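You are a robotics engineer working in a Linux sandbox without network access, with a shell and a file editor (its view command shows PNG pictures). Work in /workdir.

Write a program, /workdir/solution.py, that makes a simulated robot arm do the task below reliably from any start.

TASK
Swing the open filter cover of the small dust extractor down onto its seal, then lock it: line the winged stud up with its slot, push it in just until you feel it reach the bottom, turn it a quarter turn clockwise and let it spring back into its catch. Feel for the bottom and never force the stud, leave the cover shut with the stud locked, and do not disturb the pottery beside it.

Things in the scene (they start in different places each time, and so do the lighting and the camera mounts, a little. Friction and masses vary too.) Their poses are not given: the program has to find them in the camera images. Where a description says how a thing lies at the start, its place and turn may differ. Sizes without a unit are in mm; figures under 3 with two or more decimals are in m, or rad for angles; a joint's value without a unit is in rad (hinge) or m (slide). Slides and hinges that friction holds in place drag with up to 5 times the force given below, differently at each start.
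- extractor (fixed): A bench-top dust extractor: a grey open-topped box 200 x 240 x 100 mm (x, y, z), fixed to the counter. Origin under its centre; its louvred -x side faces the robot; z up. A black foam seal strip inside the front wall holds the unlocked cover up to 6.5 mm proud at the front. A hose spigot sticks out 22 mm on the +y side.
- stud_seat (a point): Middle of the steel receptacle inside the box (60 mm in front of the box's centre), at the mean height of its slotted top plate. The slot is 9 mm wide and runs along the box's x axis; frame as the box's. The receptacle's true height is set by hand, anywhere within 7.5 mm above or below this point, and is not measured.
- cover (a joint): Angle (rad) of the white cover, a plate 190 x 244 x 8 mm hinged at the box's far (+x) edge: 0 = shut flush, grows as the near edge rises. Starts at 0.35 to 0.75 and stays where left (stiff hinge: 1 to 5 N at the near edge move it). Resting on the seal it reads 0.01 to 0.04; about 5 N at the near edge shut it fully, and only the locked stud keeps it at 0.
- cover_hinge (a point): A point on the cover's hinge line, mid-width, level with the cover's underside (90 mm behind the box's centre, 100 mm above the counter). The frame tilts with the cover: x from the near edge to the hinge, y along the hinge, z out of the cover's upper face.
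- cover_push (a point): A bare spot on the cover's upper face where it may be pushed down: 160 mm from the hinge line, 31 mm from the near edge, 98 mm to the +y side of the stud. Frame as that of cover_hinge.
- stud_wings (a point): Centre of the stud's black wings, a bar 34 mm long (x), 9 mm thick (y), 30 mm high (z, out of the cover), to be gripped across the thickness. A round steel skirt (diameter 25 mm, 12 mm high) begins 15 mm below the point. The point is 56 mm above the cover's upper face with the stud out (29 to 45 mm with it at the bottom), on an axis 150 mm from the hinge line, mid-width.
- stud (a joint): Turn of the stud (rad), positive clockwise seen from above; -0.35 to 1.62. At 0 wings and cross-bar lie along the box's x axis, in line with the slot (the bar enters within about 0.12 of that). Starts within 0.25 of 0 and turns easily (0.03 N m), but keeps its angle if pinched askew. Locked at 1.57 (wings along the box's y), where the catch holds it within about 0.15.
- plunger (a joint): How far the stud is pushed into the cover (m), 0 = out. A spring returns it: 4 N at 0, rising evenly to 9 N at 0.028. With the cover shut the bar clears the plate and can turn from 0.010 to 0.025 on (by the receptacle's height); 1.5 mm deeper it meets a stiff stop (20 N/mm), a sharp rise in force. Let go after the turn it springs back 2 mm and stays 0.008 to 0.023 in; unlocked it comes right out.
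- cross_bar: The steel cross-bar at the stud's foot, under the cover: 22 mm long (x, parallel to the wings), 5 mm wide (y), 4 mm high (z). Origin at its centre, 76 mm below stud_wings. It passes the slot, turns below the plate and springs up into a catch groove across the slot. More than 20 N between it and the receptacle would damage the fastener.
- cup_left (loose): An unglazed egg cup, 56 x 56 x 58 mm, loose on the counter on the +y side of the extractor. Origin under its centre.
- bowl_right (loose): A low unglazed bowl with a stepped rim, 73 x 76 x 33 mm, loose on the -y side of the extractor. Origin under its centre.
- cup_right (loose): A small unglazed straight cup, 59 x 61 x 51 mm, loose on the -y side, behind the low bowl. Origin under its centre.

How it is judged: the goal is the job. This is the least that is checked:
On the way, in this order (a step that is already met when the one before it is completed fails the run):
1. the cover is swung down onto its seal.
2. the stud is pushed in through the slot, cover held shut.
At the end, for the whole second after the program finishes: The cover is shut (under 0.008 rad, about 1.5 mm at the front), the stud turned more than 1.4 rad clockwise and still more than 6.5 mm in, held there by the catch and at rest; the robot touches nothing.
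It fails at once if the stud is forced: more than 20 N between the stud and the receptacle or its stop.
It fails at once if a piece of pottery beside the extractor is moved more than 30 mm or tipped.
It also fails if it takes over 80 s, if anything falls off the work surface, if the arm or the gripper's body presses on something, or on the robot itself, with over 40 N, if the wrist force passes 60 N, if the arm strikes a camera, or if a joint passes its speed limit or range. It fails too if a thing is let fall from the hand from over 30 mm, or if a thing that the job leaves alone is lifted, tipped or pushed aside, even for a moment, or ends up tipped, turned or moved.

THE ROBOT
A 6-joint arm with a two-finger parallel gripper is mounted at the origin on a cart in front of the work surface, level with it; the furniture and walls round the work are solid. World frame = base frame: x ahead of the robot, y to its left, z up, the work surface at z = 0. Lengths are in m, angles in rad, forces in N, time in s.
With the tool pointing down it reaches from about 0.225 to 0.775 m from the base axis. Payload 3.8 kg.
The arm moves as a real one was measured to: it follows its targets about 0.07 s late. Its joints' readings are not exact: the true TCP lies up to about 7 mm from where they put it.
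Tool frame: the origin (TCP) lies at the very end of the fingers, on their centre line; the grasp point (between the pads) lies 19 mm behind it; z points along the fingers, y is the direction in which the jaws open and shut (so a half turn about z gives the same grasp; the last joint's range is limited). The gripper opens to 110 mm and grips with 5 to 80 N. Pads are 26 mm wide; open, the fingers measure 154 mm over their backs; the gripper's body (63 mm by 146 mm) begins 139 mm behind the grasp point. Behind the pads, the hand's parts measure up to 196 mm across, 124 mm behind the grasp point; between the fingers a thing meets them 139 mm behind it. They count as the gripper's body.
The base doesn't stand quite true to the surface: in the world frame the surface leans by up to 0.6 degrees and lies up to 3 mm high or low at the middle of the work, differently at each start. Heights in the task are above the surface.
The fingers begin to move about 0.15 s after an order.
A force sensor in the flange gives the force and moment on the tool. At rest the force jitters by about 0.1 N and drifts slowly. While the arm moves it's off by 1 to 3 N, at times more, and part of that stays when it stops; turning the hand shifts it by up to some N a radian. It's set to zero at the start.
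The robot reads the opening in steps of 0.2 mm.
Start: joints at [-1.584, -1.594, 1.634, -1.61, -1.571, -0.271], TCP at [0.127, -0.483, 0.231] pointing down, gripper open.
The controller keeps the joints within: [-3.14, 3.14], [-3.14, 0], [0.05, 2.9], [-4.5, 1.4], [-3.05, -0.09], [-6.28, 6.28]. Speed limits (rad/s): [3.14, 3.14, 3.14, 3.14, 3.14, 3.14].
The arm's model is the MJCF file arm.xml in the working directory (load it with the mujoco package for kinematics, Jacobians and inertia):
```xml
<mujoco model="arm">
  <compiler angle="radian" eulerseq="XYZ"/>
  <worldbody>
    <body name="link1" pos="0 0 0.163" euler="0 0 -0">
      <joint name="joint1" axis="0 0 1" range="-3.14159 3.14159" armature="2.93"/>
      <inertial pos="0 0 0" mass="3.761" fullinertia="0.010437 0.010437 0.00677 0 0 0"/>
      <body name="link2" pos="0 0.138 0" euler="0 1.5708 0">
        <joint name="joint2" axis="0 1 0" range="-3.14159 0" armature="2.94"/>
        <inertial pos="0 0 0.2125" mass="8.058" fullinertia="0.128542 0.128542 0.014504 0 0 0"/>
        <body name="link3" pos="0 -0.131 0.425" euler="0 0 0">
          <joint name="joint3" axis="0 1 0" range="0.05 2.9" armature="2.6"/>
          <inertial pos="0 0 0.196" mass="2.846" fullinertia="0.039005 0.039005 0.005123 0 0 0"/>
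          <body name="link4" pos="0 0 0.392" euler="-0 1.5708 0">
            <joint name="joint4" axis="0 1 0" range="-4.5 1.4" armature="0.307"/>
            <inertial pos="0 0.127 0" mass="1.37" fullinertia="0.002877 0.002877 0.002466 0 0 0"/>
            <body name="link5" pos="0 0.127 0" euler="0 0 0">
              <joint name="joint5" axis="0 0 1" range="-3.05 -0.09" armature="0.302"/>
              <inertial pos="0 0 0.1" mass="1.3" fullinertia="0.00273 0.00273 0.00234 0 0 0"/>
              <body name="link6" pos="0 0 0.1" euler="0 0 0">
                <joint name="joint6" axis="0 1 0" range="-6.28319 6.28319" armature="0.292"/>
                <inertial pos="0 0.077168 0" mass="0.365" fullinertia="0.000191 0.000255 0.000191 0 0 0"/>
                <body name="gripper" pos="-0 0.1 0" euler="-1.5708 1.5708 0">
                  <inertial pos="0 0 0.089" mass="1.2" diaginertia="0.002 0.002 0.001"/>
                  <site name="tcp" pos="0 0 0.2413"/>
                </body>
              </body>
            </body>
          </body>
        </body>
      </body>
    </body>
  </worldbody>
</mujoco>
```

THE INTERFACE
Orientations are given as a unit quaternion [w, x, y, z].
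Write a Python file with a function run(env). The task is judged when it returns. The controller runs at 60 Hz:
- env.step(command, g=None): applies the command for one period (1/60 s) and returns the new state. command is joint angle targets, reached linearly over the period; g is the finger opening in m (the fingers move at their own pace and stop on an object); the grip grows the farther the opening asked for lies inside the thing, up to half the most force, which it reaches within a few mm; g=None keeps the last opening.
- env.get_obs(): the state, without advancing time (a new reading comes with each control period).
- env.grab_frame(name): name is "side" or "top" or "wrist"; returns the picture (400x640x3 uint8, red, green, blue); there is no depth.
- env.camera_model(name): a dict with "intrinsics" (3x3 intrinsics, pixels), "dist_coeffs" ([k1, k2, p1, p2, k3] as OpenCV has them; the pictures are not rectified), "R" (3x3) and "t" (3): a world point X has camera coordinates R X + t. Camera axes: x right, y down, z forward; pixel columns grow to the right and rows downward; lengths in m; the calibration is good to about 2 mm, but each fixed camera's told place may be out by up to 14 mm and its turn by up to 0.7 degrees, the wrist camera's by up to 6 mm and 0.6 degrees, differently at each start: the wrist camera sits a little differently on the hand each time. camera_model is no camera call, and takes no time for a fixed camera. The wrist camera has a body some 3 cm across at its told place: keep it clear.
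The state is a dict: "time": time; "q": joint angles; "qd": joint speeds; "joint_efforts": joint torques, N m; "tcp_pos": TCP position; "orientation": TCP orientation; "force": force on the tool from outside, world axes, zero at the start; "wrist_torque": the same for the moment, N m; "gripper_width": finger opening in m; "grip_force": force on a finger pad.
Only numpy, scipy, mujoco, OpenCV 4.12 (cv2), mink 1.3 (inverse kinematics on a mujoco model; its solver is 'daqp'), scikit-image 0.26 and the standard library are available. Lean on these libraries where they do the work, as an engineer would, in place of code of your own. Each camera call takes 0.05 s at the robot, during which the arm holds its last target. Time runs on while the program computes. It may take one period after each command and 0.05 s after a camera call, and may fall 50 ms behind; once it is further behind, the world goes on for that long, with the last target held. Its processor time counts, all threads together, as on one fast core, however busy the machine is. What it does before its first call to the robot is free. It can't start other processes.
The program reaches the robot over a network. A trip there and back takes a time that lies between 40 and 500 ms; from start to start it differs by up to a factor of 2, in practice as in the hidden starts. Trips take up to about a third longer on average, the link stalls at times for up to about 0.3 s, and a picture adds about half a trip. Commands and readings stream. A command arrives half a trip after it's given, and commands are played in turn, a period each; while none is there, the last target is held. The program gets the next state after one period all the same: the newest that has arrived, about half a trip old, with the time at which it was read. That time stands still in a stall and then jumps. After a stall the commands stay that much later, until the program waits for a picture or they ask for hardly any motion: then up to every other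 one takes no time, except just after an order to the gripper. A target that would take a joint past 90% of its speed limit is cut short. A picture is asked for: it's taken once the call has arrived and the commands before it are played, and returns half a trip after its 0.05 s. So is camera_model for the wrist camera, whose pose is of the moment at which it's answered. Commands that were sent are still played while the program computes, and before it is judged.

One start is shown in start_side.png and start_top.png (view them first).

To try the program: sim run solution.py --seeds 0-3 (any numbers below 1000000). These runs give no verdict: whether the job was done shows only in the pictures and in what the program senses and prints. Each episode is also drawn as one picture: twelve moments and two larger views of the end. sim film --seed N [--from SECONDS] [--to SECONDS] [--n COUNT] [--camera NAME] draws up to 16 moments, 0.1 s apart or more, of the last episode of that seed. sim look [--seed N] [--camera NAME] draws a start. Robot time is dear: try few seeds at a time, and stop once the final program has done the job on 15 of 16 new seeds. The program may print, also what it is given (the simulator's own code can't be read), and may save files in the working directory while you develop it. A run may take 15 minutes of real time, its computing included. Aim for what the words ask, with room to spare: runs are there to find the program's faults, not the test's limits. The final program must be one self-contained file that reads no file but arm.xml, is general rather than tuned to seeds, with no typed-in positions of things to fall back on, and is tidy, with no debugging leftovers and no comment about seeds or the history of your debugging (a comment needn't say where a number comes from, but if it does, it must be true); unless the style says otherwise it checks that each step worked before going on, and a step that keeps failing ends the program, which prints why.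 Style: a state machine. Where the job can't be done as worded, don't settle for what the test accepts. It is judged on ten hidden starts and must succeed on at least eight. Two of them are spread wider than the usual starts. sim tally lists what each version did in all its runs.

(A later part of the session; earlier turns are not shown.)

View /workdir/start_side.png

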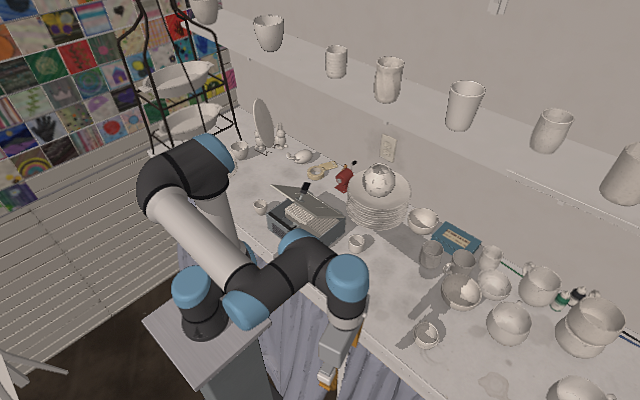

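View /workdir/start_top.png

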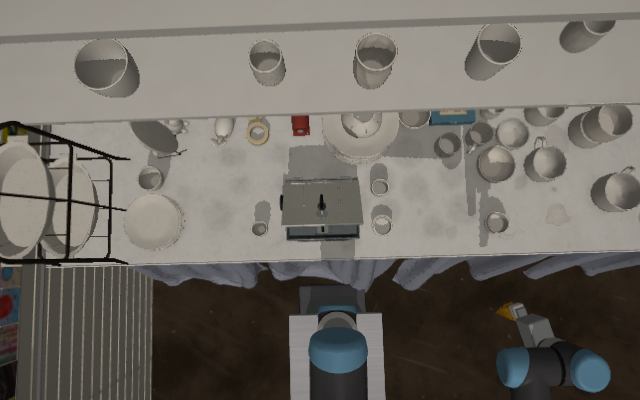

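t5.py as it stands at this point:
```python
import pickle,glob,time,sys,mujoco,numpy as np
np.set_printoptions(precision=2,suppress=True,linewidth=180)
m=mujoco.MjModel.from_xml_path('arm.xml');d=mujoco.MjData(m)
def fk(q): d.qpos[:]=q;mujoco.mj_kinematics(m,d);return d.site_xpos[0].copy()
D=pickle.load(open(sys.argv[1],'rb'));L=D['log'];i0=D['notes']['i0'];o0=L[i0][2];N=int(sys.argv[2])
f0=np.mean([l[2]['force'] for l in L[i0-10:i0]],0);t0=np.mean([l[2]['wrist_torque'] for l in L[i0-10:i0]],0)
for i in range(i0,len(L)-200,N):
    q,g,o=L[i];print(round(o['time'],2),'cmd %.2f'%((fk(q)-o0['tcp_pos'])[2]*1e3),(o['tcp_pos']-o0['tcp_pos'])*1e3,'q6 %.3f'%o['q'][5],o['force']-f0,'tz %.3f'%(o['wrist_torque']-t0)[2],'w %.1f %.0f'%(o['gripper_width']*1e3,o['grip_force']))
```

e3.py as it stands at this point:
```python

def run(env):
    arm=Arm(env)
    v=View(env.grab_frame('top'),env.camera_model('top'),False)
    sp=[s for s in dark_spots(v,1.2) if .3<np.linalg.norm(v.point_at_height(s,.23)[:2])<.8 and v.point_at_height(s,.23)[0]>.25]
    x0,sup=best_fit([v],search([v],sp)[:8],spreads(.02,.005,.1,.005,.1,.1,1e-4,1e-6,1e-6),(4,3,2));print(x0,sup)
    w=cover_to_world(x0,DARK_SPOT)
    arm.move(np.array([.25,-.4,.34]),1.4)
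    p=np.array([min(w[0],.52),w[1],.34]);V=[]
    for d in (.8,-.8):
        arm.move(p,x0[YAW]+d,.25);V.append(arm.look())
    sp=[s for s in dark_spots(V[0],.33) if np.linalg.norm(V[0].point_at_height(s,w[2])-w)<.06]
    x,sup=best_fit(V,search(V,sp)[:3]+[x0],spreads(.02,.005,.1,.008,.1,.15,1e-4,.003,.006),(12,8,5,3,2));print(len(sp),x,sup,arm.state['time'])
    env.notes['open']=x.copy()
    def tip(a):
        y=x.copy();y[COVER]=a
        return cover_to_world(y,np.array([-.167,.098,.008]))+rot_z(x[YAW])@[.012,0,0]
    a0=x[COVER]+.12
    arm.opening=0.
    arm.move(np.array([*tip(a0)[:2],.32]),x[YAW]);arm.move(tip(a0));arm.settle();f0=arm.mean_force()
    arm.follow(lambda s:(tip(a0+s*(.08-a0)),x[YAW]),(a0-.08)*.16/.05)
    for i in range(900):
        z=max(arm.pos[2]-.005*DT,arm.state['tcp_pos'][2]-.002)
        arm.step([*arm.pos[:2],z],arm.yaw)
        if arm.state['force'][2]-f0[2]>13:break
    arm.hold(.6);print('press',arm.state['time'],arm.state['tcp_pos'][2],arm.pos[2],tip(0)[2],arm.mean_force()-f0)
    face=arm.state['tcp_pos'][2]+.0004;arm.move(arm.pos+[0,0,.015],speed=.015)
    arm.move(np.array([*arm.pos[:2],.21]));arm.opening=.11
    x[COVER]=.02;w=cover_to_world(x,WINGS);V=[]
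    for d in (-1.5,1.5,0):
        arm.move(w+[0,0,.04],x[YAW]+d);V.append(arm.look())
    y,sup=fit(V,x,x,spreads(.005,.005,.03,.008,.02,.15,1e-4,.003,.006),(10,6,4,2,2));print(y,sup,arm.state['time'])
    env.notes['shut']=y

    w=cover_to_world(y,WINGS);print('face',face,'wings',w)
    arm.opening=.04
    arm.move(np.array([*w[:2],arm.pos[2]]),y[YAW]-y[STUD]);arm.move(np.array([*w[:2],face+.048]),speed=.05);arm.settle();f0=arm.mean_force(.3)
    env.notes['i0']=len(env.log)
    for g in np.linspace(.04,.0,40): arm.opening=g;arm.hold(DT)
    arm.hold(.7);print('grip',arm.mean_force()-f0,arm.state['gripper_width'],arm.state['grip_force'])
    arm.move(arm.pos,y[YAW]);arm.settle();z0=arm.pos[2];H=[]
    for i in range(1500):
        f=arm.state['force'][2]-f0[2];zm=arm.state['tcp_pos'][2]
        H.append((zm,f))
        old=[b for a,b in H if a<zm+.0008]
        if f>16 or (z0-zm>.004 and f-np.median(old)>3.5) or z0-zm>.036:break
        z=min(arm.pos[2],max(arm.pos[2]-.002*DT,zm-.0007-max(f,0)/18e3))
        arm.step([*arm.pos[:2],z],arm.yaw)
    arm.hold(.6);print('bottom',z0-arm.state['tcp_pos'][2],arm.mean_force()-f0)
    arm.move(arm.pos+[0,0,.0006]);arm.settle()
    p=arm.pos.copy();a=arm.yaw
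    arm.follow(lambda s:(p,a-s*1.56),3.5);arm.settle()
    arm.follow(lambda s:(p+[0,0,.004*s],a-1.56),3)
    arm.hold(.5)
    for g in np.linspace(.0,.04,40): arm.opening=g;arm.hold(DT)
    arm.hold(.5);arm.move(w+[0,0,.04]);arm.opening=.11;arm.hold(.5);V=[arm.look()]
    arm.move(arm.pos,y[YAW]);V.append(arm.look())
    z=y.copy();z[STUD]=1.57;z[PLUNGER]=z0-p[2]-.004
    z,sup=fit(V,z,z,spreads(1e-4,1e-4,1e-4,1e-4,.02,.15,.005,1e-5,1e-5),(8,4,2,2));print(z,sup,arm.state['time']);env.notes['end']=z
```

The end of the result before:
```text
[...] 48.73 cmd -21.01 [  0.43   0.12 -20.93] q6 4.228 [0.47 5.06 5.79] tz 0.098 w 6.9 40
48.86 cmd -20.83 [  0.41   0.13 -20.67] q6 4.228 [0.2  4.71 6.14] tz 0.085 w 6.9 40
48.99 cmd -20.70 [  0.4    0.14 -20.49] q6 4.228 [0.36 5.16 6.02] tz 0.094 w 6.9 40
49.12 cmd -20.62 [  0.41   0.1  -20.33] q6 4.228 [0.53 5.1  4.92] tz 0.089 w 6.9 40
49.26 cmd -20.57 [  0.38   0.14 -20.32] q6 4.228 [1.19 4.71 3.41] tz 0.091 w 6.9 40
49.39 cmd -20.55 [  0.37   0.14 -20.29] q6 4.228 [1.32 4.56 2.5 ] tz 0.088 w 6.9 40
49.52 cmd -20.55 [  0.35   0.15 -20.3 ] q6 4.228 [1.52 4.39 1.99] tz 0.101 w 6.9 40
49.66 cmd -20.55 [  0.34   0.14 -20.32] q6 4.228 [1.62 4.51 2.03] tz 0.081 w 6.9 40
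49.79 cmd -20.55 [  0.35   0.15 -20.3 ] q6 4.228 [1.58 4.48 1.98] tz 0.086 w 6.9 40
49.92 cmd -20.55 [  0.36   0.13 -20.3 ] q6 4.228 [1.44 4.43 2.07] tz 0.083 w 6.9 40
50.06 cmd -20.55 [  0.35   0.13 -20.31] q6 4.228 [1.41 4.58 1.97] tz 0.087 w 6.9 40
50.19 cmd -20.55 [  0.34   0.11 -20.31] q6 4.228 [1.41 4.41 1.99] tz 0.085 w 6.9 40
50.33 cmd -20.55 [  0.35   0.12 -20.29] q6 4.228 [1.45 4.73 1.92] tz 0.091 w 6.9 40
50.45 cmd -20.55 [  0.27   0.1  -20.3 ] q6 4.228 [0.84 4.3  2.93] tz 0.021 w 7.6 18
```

```bash
cd /workdir; python - <<'E'
s=open('e3.py').read()
s=s.replace("arm.move(arm.pos+[0,0,.015],speed=.015)","""arm.move(arm.pos+[0,0,.009],speed=.015);spot=arm.pos.copy()
    def touch(lim):
        arm.settle();f1=arm.mean_force(.3);R=[]
        for i in range(600):
            f=arm.state['force'][2]-f1[2];zm=arm.state['tcp_pos'][2];R.append(((zm-face)*1e3,f))
            if f>lim:break
            arm.step([*arm.pos[:2],max(arm.pos[2]-.003*DT,zm-.0015)],arm.yaw)
        R+=[((o['tcp_pos'][2]-face)*1e3,o['force'][2]-f1[2]) for o in arm.hold(.3)]
        R=np.array(R[:len(R)//4*4]).reshape(-1,4,2).mean(1);print(' '.join('%.1f:%.1f'%tuple(r) for r in R))
    arm.hold(4);touch(1.5)""")
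s+='''
    arm.opening=0.;arm.move(np.array([*spot[:2],arm.pos[2]]));arm.move(spot-[0,0,.003]);touch(12);arm.move(spot+[0,0,.05])
'''
open('e4.py','w').write(s)
E
cat vis.py arm.py e4.py log.py > dev.py; sim run dev.py --seeds 3-4
```

```text
seed 3: ran (64.55 s, 2.15 s of it while the program computed)
  peaks (forces smoothed over 0.04 s; joint_speed as a share of its limit): {'wrist_N': 22.63, 'joint_speed': 0.65}
  printed:
    [ 0.5134 -0.0081  0.0009 -0.2002 -0.0008 -0.0002  0.3174 -0.0332 -0.      0.      0.      0.      0.      0.      0.    ] [1.     0.125  0.9808 0.9333]
    1 [ 0.508   0.0036  0.0028 -0.2164 -0.0042 -0.0013  0.3903 -0.0293  0.      0.0012 -0.002   0.0005 -0.0017 -0.0037 -0.0014] [0.8761 0.875  0.9261 0.747 ] 6.1083
    press 14.6417 0.10807075967459266 0.1070381223051701 0.11028469676389073 [-9.0452  1.4717 20.7233]
    7.6:-0.1 7.6:-0.1 7.6:0.0 7.5:0.1 7.3:0.1 7.1:0.0 6.9:0.1 6.7:0.1 6.5:0.2 6.3:0.2 6.2:0.1 5.9:0.2 5.7:0.3 5.5:0.2 5.3:0.3 5.1:0.2 4.9:0.3 4.7:0.3 4.5:0.3 4.3:0.3 4.1:0.4 3.9:0.3 3.7:0.6 3.5:0.6 3.3:0.5 3.1:0.7 2.9:0.5 2.7:0.6 2.5:0.6 2.3:0.8 2.1:0.8 1.9:0.8 1.8:0.8 1.5:0.7 1.3:0.6 1.1:1.0 1.0:2.1 0.9:3.4 0.7:5.1 0.7:6.1 0.6:6.1
    [ 0.5089  0.0042  0.0018 -0.215   0.0007 -0.0045 -0.0043 -0.0462  0.     -0.0016 -0.0028 -0.     -0.003   0.0028  0.0013] [0.9797 0.96   0.8805 0.3664] 29.975
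    face 0.10844499839399145 wings [0.4493 0.0169 0.1649]
    grip [-0.0196  0.2617 -0.0165] 0.006923 39.99975449613089
    bottom 0.019905140904396823 [-2.2419  1.7319 12.5305]
    [ 0.509   0.0042  0.0018 -0.215   0.0007 -0.0045 -0.0019  1.5474  0.0164 -0.0016 -0.0028 -0.     -0.003   0.0028  0.0013] [0.9606 0.9259 0.9378 0.4792] 58.2167
    4.6:-0.0 4.6:-0.0 4.6:0.1 4.5:-0.2 4.3:-0.3 4.2:-0.2 3.9:0.0 3.7:0.1 3.5:0.3 3.3:0.2 3.2:0.2 2.9:0.2 2.7:0.2 2.5:0.2 2.3:0.2 2.1:0.2 1.9:0.2 1.7:0.1 1.5:0.2 1.4:0.3 1.1:0.6 1.0:1.4 0.8:2.6 0.7:4.3 0.6:5.6 0.5:7.3 0.4:8.6 0.2:10.1 0.1:11.6 0.0:13.1 -0.1:14.8 -0.2:16.6 -0.3:16.9
    data/r_03961.pkl
seed 4: ran (62.11 s, 2.36 s of it while the program computed)
  peaks (forces smoothed over 0.04 s; joint_speed as a share of its limit): {'wrist_N': 23.86, 'joint_speed': 0.65}
  printed:
    [ 0.466   0.0087  0.0008 -0.2672 -0.0001 -0.      0.5829 -0.0336 -0.      0.      0.      0.      0.      0.      0.    ] [0.9333 0.25   1.     0.9444]
    1 [ 0.4798  0.0019  0.0018 -0.2624 -0.0039  0.006   0.5918 -0.0522  0.0001 -0.0016 -0.0018  0.0002 -0.0035  0.0018  0.0009] [0.9333 0.8824 0.9925 0.6882] 6.45
    press 14.525 0.1139056715942532 0.11257175180048948 0.10965632025784515 [-6.0796  0.1218 22.9903]
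    7.3:-0.0 7.3:0.0 7.3:0.1 7.2:0.1 7.1:0.1 6.9:0.1 6.7:-0.0 6.5:0.0 6.3:0.1 6.1:0.1 5.9:0.2 5.7:0.2 5.5:0.3 5.3:0.2 5.1:0.4 4.9:0.3 4.7:0.3 4.5:0.3 4.3:0.4 4.1:0.4 3.9:0.3 3.7:0.3 3.5:0.6 3.3:0.6 3.1:0.7 2.9:0.5 2.7:0.6 2.5:0.6 2.3:0.5 2.1:0.7 1.9:0.7 1.7:0.8 1.5:0.9 1.3:0.9 1.1:2.4 1.0:3.8 0.9:5.2 0.8:6.4
    [ 0.4789  0.002   0.0008 -0.2613 -0.0025  0.0077  0.0005 -0.0746  0.0001 -0.0019 -0.0011 -0.     -0.0008  0.0027  0.0013] [0.975  0.9452 0.974  0.3721] 29.9167
    face 0.11431205397323377 wings [0.4222 0.0179 0.1652]
    grip [-0.1034 -0.1918  0.0592] 0.006923 39.999192583618424
    bottom 0.01505789431805965 [-2.4547  0.3104 12.9644]
    [ 0.4789  0.002   0.0008 -0.2613 -0.0025  0.0077  0.002   1.559   0.0116 -0.0019 -0.0011 -0.     -0.0008  0.0027  0.0013] [0.9845 0.9091 0.9707 0.5368] 55.8333
    4.3:-0.0 4.3:-0.0 4.3:0.0 4.2:0.1 4.1:0.1 3.9:-0.1 3.7:-0.1 3.5:0.0 3.3:-0.0 3.1:-0.1 2.9:0.1 2.7:0.2 2.5:0.2 2.3:0.3 2.1:0.2 1.9:0.3 1.7:0.2 1.5:0.1 1.3:0.4 1.1:1.6 1.0:3.0 0.9:4.4 0.8:6.0 0.6:7.6 0.5:9.2 0.4:10.7 0.3:12.3 0.2:13.9 0.1:15.5 -0.1:17.2 -0.1:18.0
    data/r_05363.pkl
seed 3 drawn, picture: /workdir/pics/film_9_3.png
seed 4 drawn, picture: /workdir/pics/film_9_4.png
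2 run
```

```bash
cd /workdir; python - <<'E'
import pickle,cv2,numpy as np
D=pickle.load(open('data/probe.pkl','rb'))
def plane(n,pts):
    m=D[n][0];u=cv2.undistortPoints(np.array(pts,float)[:,None],m['intrinsics'],m['dist_coeffs'])[:,0]
    r=np.c_[u,[1,1]]@m['R'];N=np.cross(*r);return N,N@(-m['R'].T@m['t'])
g=D['top'][1].mean(2);print(g[105:122,200].round(),g[103:120,480].round())
g=D['side'][1].mean(2);print(g[70:100,300].round(),g[150:185,480].round())
a=plane('top',[(200,115),(480,110)]);b=plane('side',[(300,76),(480,157)])
for y in(-.2,0,.2):print(np.linalg.solve([a[0],b[0],[0,1,0]],[a[1],b[1],y]))
E
python t5.py data/r_05363.pkl 30 | cut -c1-110
```

```text
[171. 171. 171. 171. 171. 171. 171. 171. 145. 100.  75. 147. 176. 176.
 179. 180. 178.] [169. 170. 170. 169. 169. 170. 134.  75.  76.  78.  79.  77.  75.  73.
 133. 167. 170.]
[202. 157. 118. 125. 125. 123. 119. 119. 119. 118. 118. 119. 119. 119.
 119. 118. 118. 119. 119. 119. 119. 117. 118. 118. 118. 118. 118. 118.
 118. 117.] [211. 212. 185. 114. 123. 126. 125. 125. 124. 118. 118. 119. 119. 118.
 117. 118. 118. 119. 118. 119. 119. 118. 119. 118. 119. 119. 119. 118.
 119. 119. 119. 119. 120. 119. 119.]
[ 0.68223507 -0.2         0.5137091 ]
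[0.68304075 0.         0.51101022]
[0.68384643 0.2        0.50831133]
32.58 cmd 0.01 [0. 0. 0.] q6 3.048 [0.24 0.05 0.09] tz 0.004 w 39.9 0
33.08 cmd 0.01 [-0.02  0.01  0.01] q6 3.048 [0.1  0.01 0.01] tz -0.012 w 31.6 0
33.58 cmd 0.01 [-0.02 -0.01  0.01] q6 3.048 [-0.01 -0.3   0.13] tz -0.060 w 6.9 40
34.08 cmd 0.01 [-0.01 -0.04  0.02] q6 3.048 [-0.05 -0.37  0.13] tz -0.084 w 6.9 40
34.58 cmd 0.01 [-0.02 -0.04  0.  ] q6 3.074 [ 0.66 -0.41  0.47] tz 0.121 w 6.9 40
35.08 cmd -0.32 [ 0.   -0.02  0.03] q6 3.122 [ 0.54 -0.18 -0.23] tz 0.124 w 6.9 40
35.58 cmd -1.32 [ 0.04 -0.03 -0.69] q6 3.122 [-0.41  0.16  3.26] tz 0.121 w 6.9 40
36.08 cmd -2.32 [ 0.03 -0.03 -1.68] q6 3.122 [-0.45  0.08  3.54] tz 0.109 w 6.9 40
36.58 cmd -3.32 [ 0.06 -0.03 -2.64] q6 3.122 [-0.4   0.33  3.64] tz 0.107 w 6.9 40
37.08 cmd -4.32 [ 0.07 -0.04 -3.64] q6 3.122 [-0.32  0.31  3.54] tz 0.110 w 6.9 40
37.58 cmd -5.13 [ 0.07 -0.04 -4.36] q6 3.122 [-0.27 -0.05  3.73] tz 0.102 w 6.9 40
38.08 cmd -6.13 [ 0.08 -0.03 -5.43] q6 3.122 [-0.32 -0.01  3.92] tz 0.117 w 6.9 40
38.58 cmd -7.13 [ 0.08 -0.05 -6.41] q6 3.122 [-0.48 -0.27  4.31] tz 0.120 w 6.9 40
39.08 cmd -8.13 [ 0.11 -0.06 -7.38] q6 3.122 [-0.5   0.11  4.54] tz 0.116 w 6.9 40
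39.58 cmd -9.13 [ 0.09 -0.07 -8.39] q6 3.122 [-0.57  0.27  4.47] tz 0.121 w 6.9 40
40.08 cmd -10.13 [ 0.11 -0.06 -9.39] q6 3.122 [-0.76  0.29  4.9 ] tz 0.097 w 6.9 40
40.58 cmd -11.13 [  0.12  -0.04 -10.37] q6 3.122 [-0.81 -0.24  5.2 ] tz 0.110 w 6.9 40
41.08 cmd -12.13 [  0.11  -0.08 -11.39] q6 3.122 [-0.82  0.04  5.42] tz 0.113 w 6.9 40
41.58 cmd -13.13 [  0.11  -0.08 -12.36] q6 3.122 [-0.93 -0.12  5.38] tz 0.118 w 6.9 40
42.08 cmd -14.13 [  0.12  -0.08 -13.35] q6 3.122 [-0.67 -0.18  5.9 ] tz 0.114 w 6.9 40
42.58 cmd -15.13 [  0.13  -0.09 -14.35] q6 3.122 [-0.67 -0.53  6.01] tz 0.114 w 6.9 40
43.08 cmd -15.76 [  0.3   -0.14 -15.02] q6 3.122 [-2.13  0.26 12.33] tz 0.096 w 6.9 40
43.58 cmd -15.76 [  0.31  -0.12 -15.09] q6 3.122 [-2.32  0.14 13.1 ] tz 0.094 w 6.9 40
44.08 cmd -15.23 [  0.29  -0.14 -15.  ] q6 3.122 [-2.08  0.53 11.78] tz 0.097 w 6.9 40
44.58 cmd -15.16 [  0.23  -0.11 -14.72] q6 3.123 [-0.8   0.24  7.82] tz 0.112 w 6.9 40
45.08 cmd -15.16 [  0.21  -0.13 -14.71] q6 3.186 [-0.79  0.39  7.46] tz 0.114 w 6.9 40
45.58 cmd -15.16 [  0.24  -0.09 -14.7 ] q6 3.412 [0.27 0.32 7.4 ] tz 0.111 w 6.9 40
46.08 cmd -15.16 [  0.25  -0.05 -14.72] q6 3.782 [ 1.21 -0.09  7.65] tz 0.088 w 6.9 40
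46.58 cmd -15.16 [  0.27  -0.04 -14.72] q6 4.189 [ 3.39 -0.99  7.61] tz 0.085 w 6.9 40
47.08 cmd -15.16 [  0.32  -0.06 -14.69] q6 4.509 [ 4.11 -2.6   7.1 ] tz 0.082 w 6.9 40
47.58 cmd -15.16 [  0.31  -0.05 -14.7 ] q6 4.662 [ 3.92 -2.94  7.1 ] tz 0.089 w 6.9 40
48.08 cmd -15.16 [  0.33  -0.07 -14.7 ] q6 4.682 [ 4.54 -3.32  7.34] tz 0.092 w 6.9 40
48.58 cmd -14.88 [  0.32  -0.04 -14.63] q6 4.682 [ 4.91 -3.3   6.3 ] tz 0.078 w 6.9 40
49.08 cmd -14.02 [  0.3   -0.06 -14.09] q6 4.682 [ 5.23 -3.23  5.61] tz 0.078 w 6.9 40
49.58 cmd -12.81 [  0.3   -0.07 -13.01] q6 4.682 [ 5.39 -3.31  5.06] tz 0.071 w 6.9 40
50.08 cmd -11.75 [  0.29  -0.04 -11.83] q6 4.682 [ 5.43 -3.46  5.22] tz 0.075 w 6.9 40
50.58 cmd -11.22 [  0.26  -0.04 -11.09] q6 4.682 [ 5.85 -3.33  2.96] tz 0.070 w 6.9 40
51.08 cmd -11.16 [  0.19  -0.02 -11.06] q6 4.682 [ 6.8  -3.64 -0.26] tz 0.073 w 6.9 40
51.58 cmd -11.16 [  0.2    0.02 -11.04] q6 4.682 [ 6.92 -3.53 -0.49] tz 0.077 w 6.9 40
52.08 cmd -11.16 [ -0.01   0.02 -11.17] q6 4.683 [ 5.56 -3.76 -0.49] tz -0.050 w 15.6 0
52.58 cmd -11.16 [  0.01   0.02 -11.14] q6 4.683 [ 5.44 -3.84 -0.57] tz -0.056 w 39.9 0
53.08 cmd 42.52 [-0.24  0.09 10.26] q6 4.683 [ 5.13 -3.18 -1.  ] tz -0.046 w 39.9 0
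53.58 cmd 42.94 [-0.02  0.01 42.94] q6 4.683 [ 5.74 -3.91 -0.13] tz -0.053 w 75.5 0
54.55 cmd 42.94 [ 0.    0.03 42.92] q6 4.648 [ 5.43 -3.54 -0.33] tz -0.062 w 110.0 0
55.05 cmd 42.94 [ 0.    0.02 42.96] q6 3.943 [ 3.86 -0.54 -1.42] tz -0.041 w 110.0 0
55.55 cmd 42.94 [ 0.    0.04 42.94] q6 3.180 [ 0.8   0.05 -0.8 ] tz -0.001 w 110.0 0
56.62 cmd 42.94 [-0.02  0.11 42.94] q6 3.123 [ 0.84 -0.37 -0.37] tz -0.002 w 110.0 0
57.12 cmd 17.34 [21.77 95.04 42.9 ] q6 3.353 [0.86 1.52 0.01] tz 0.010 w 1.0 0
```

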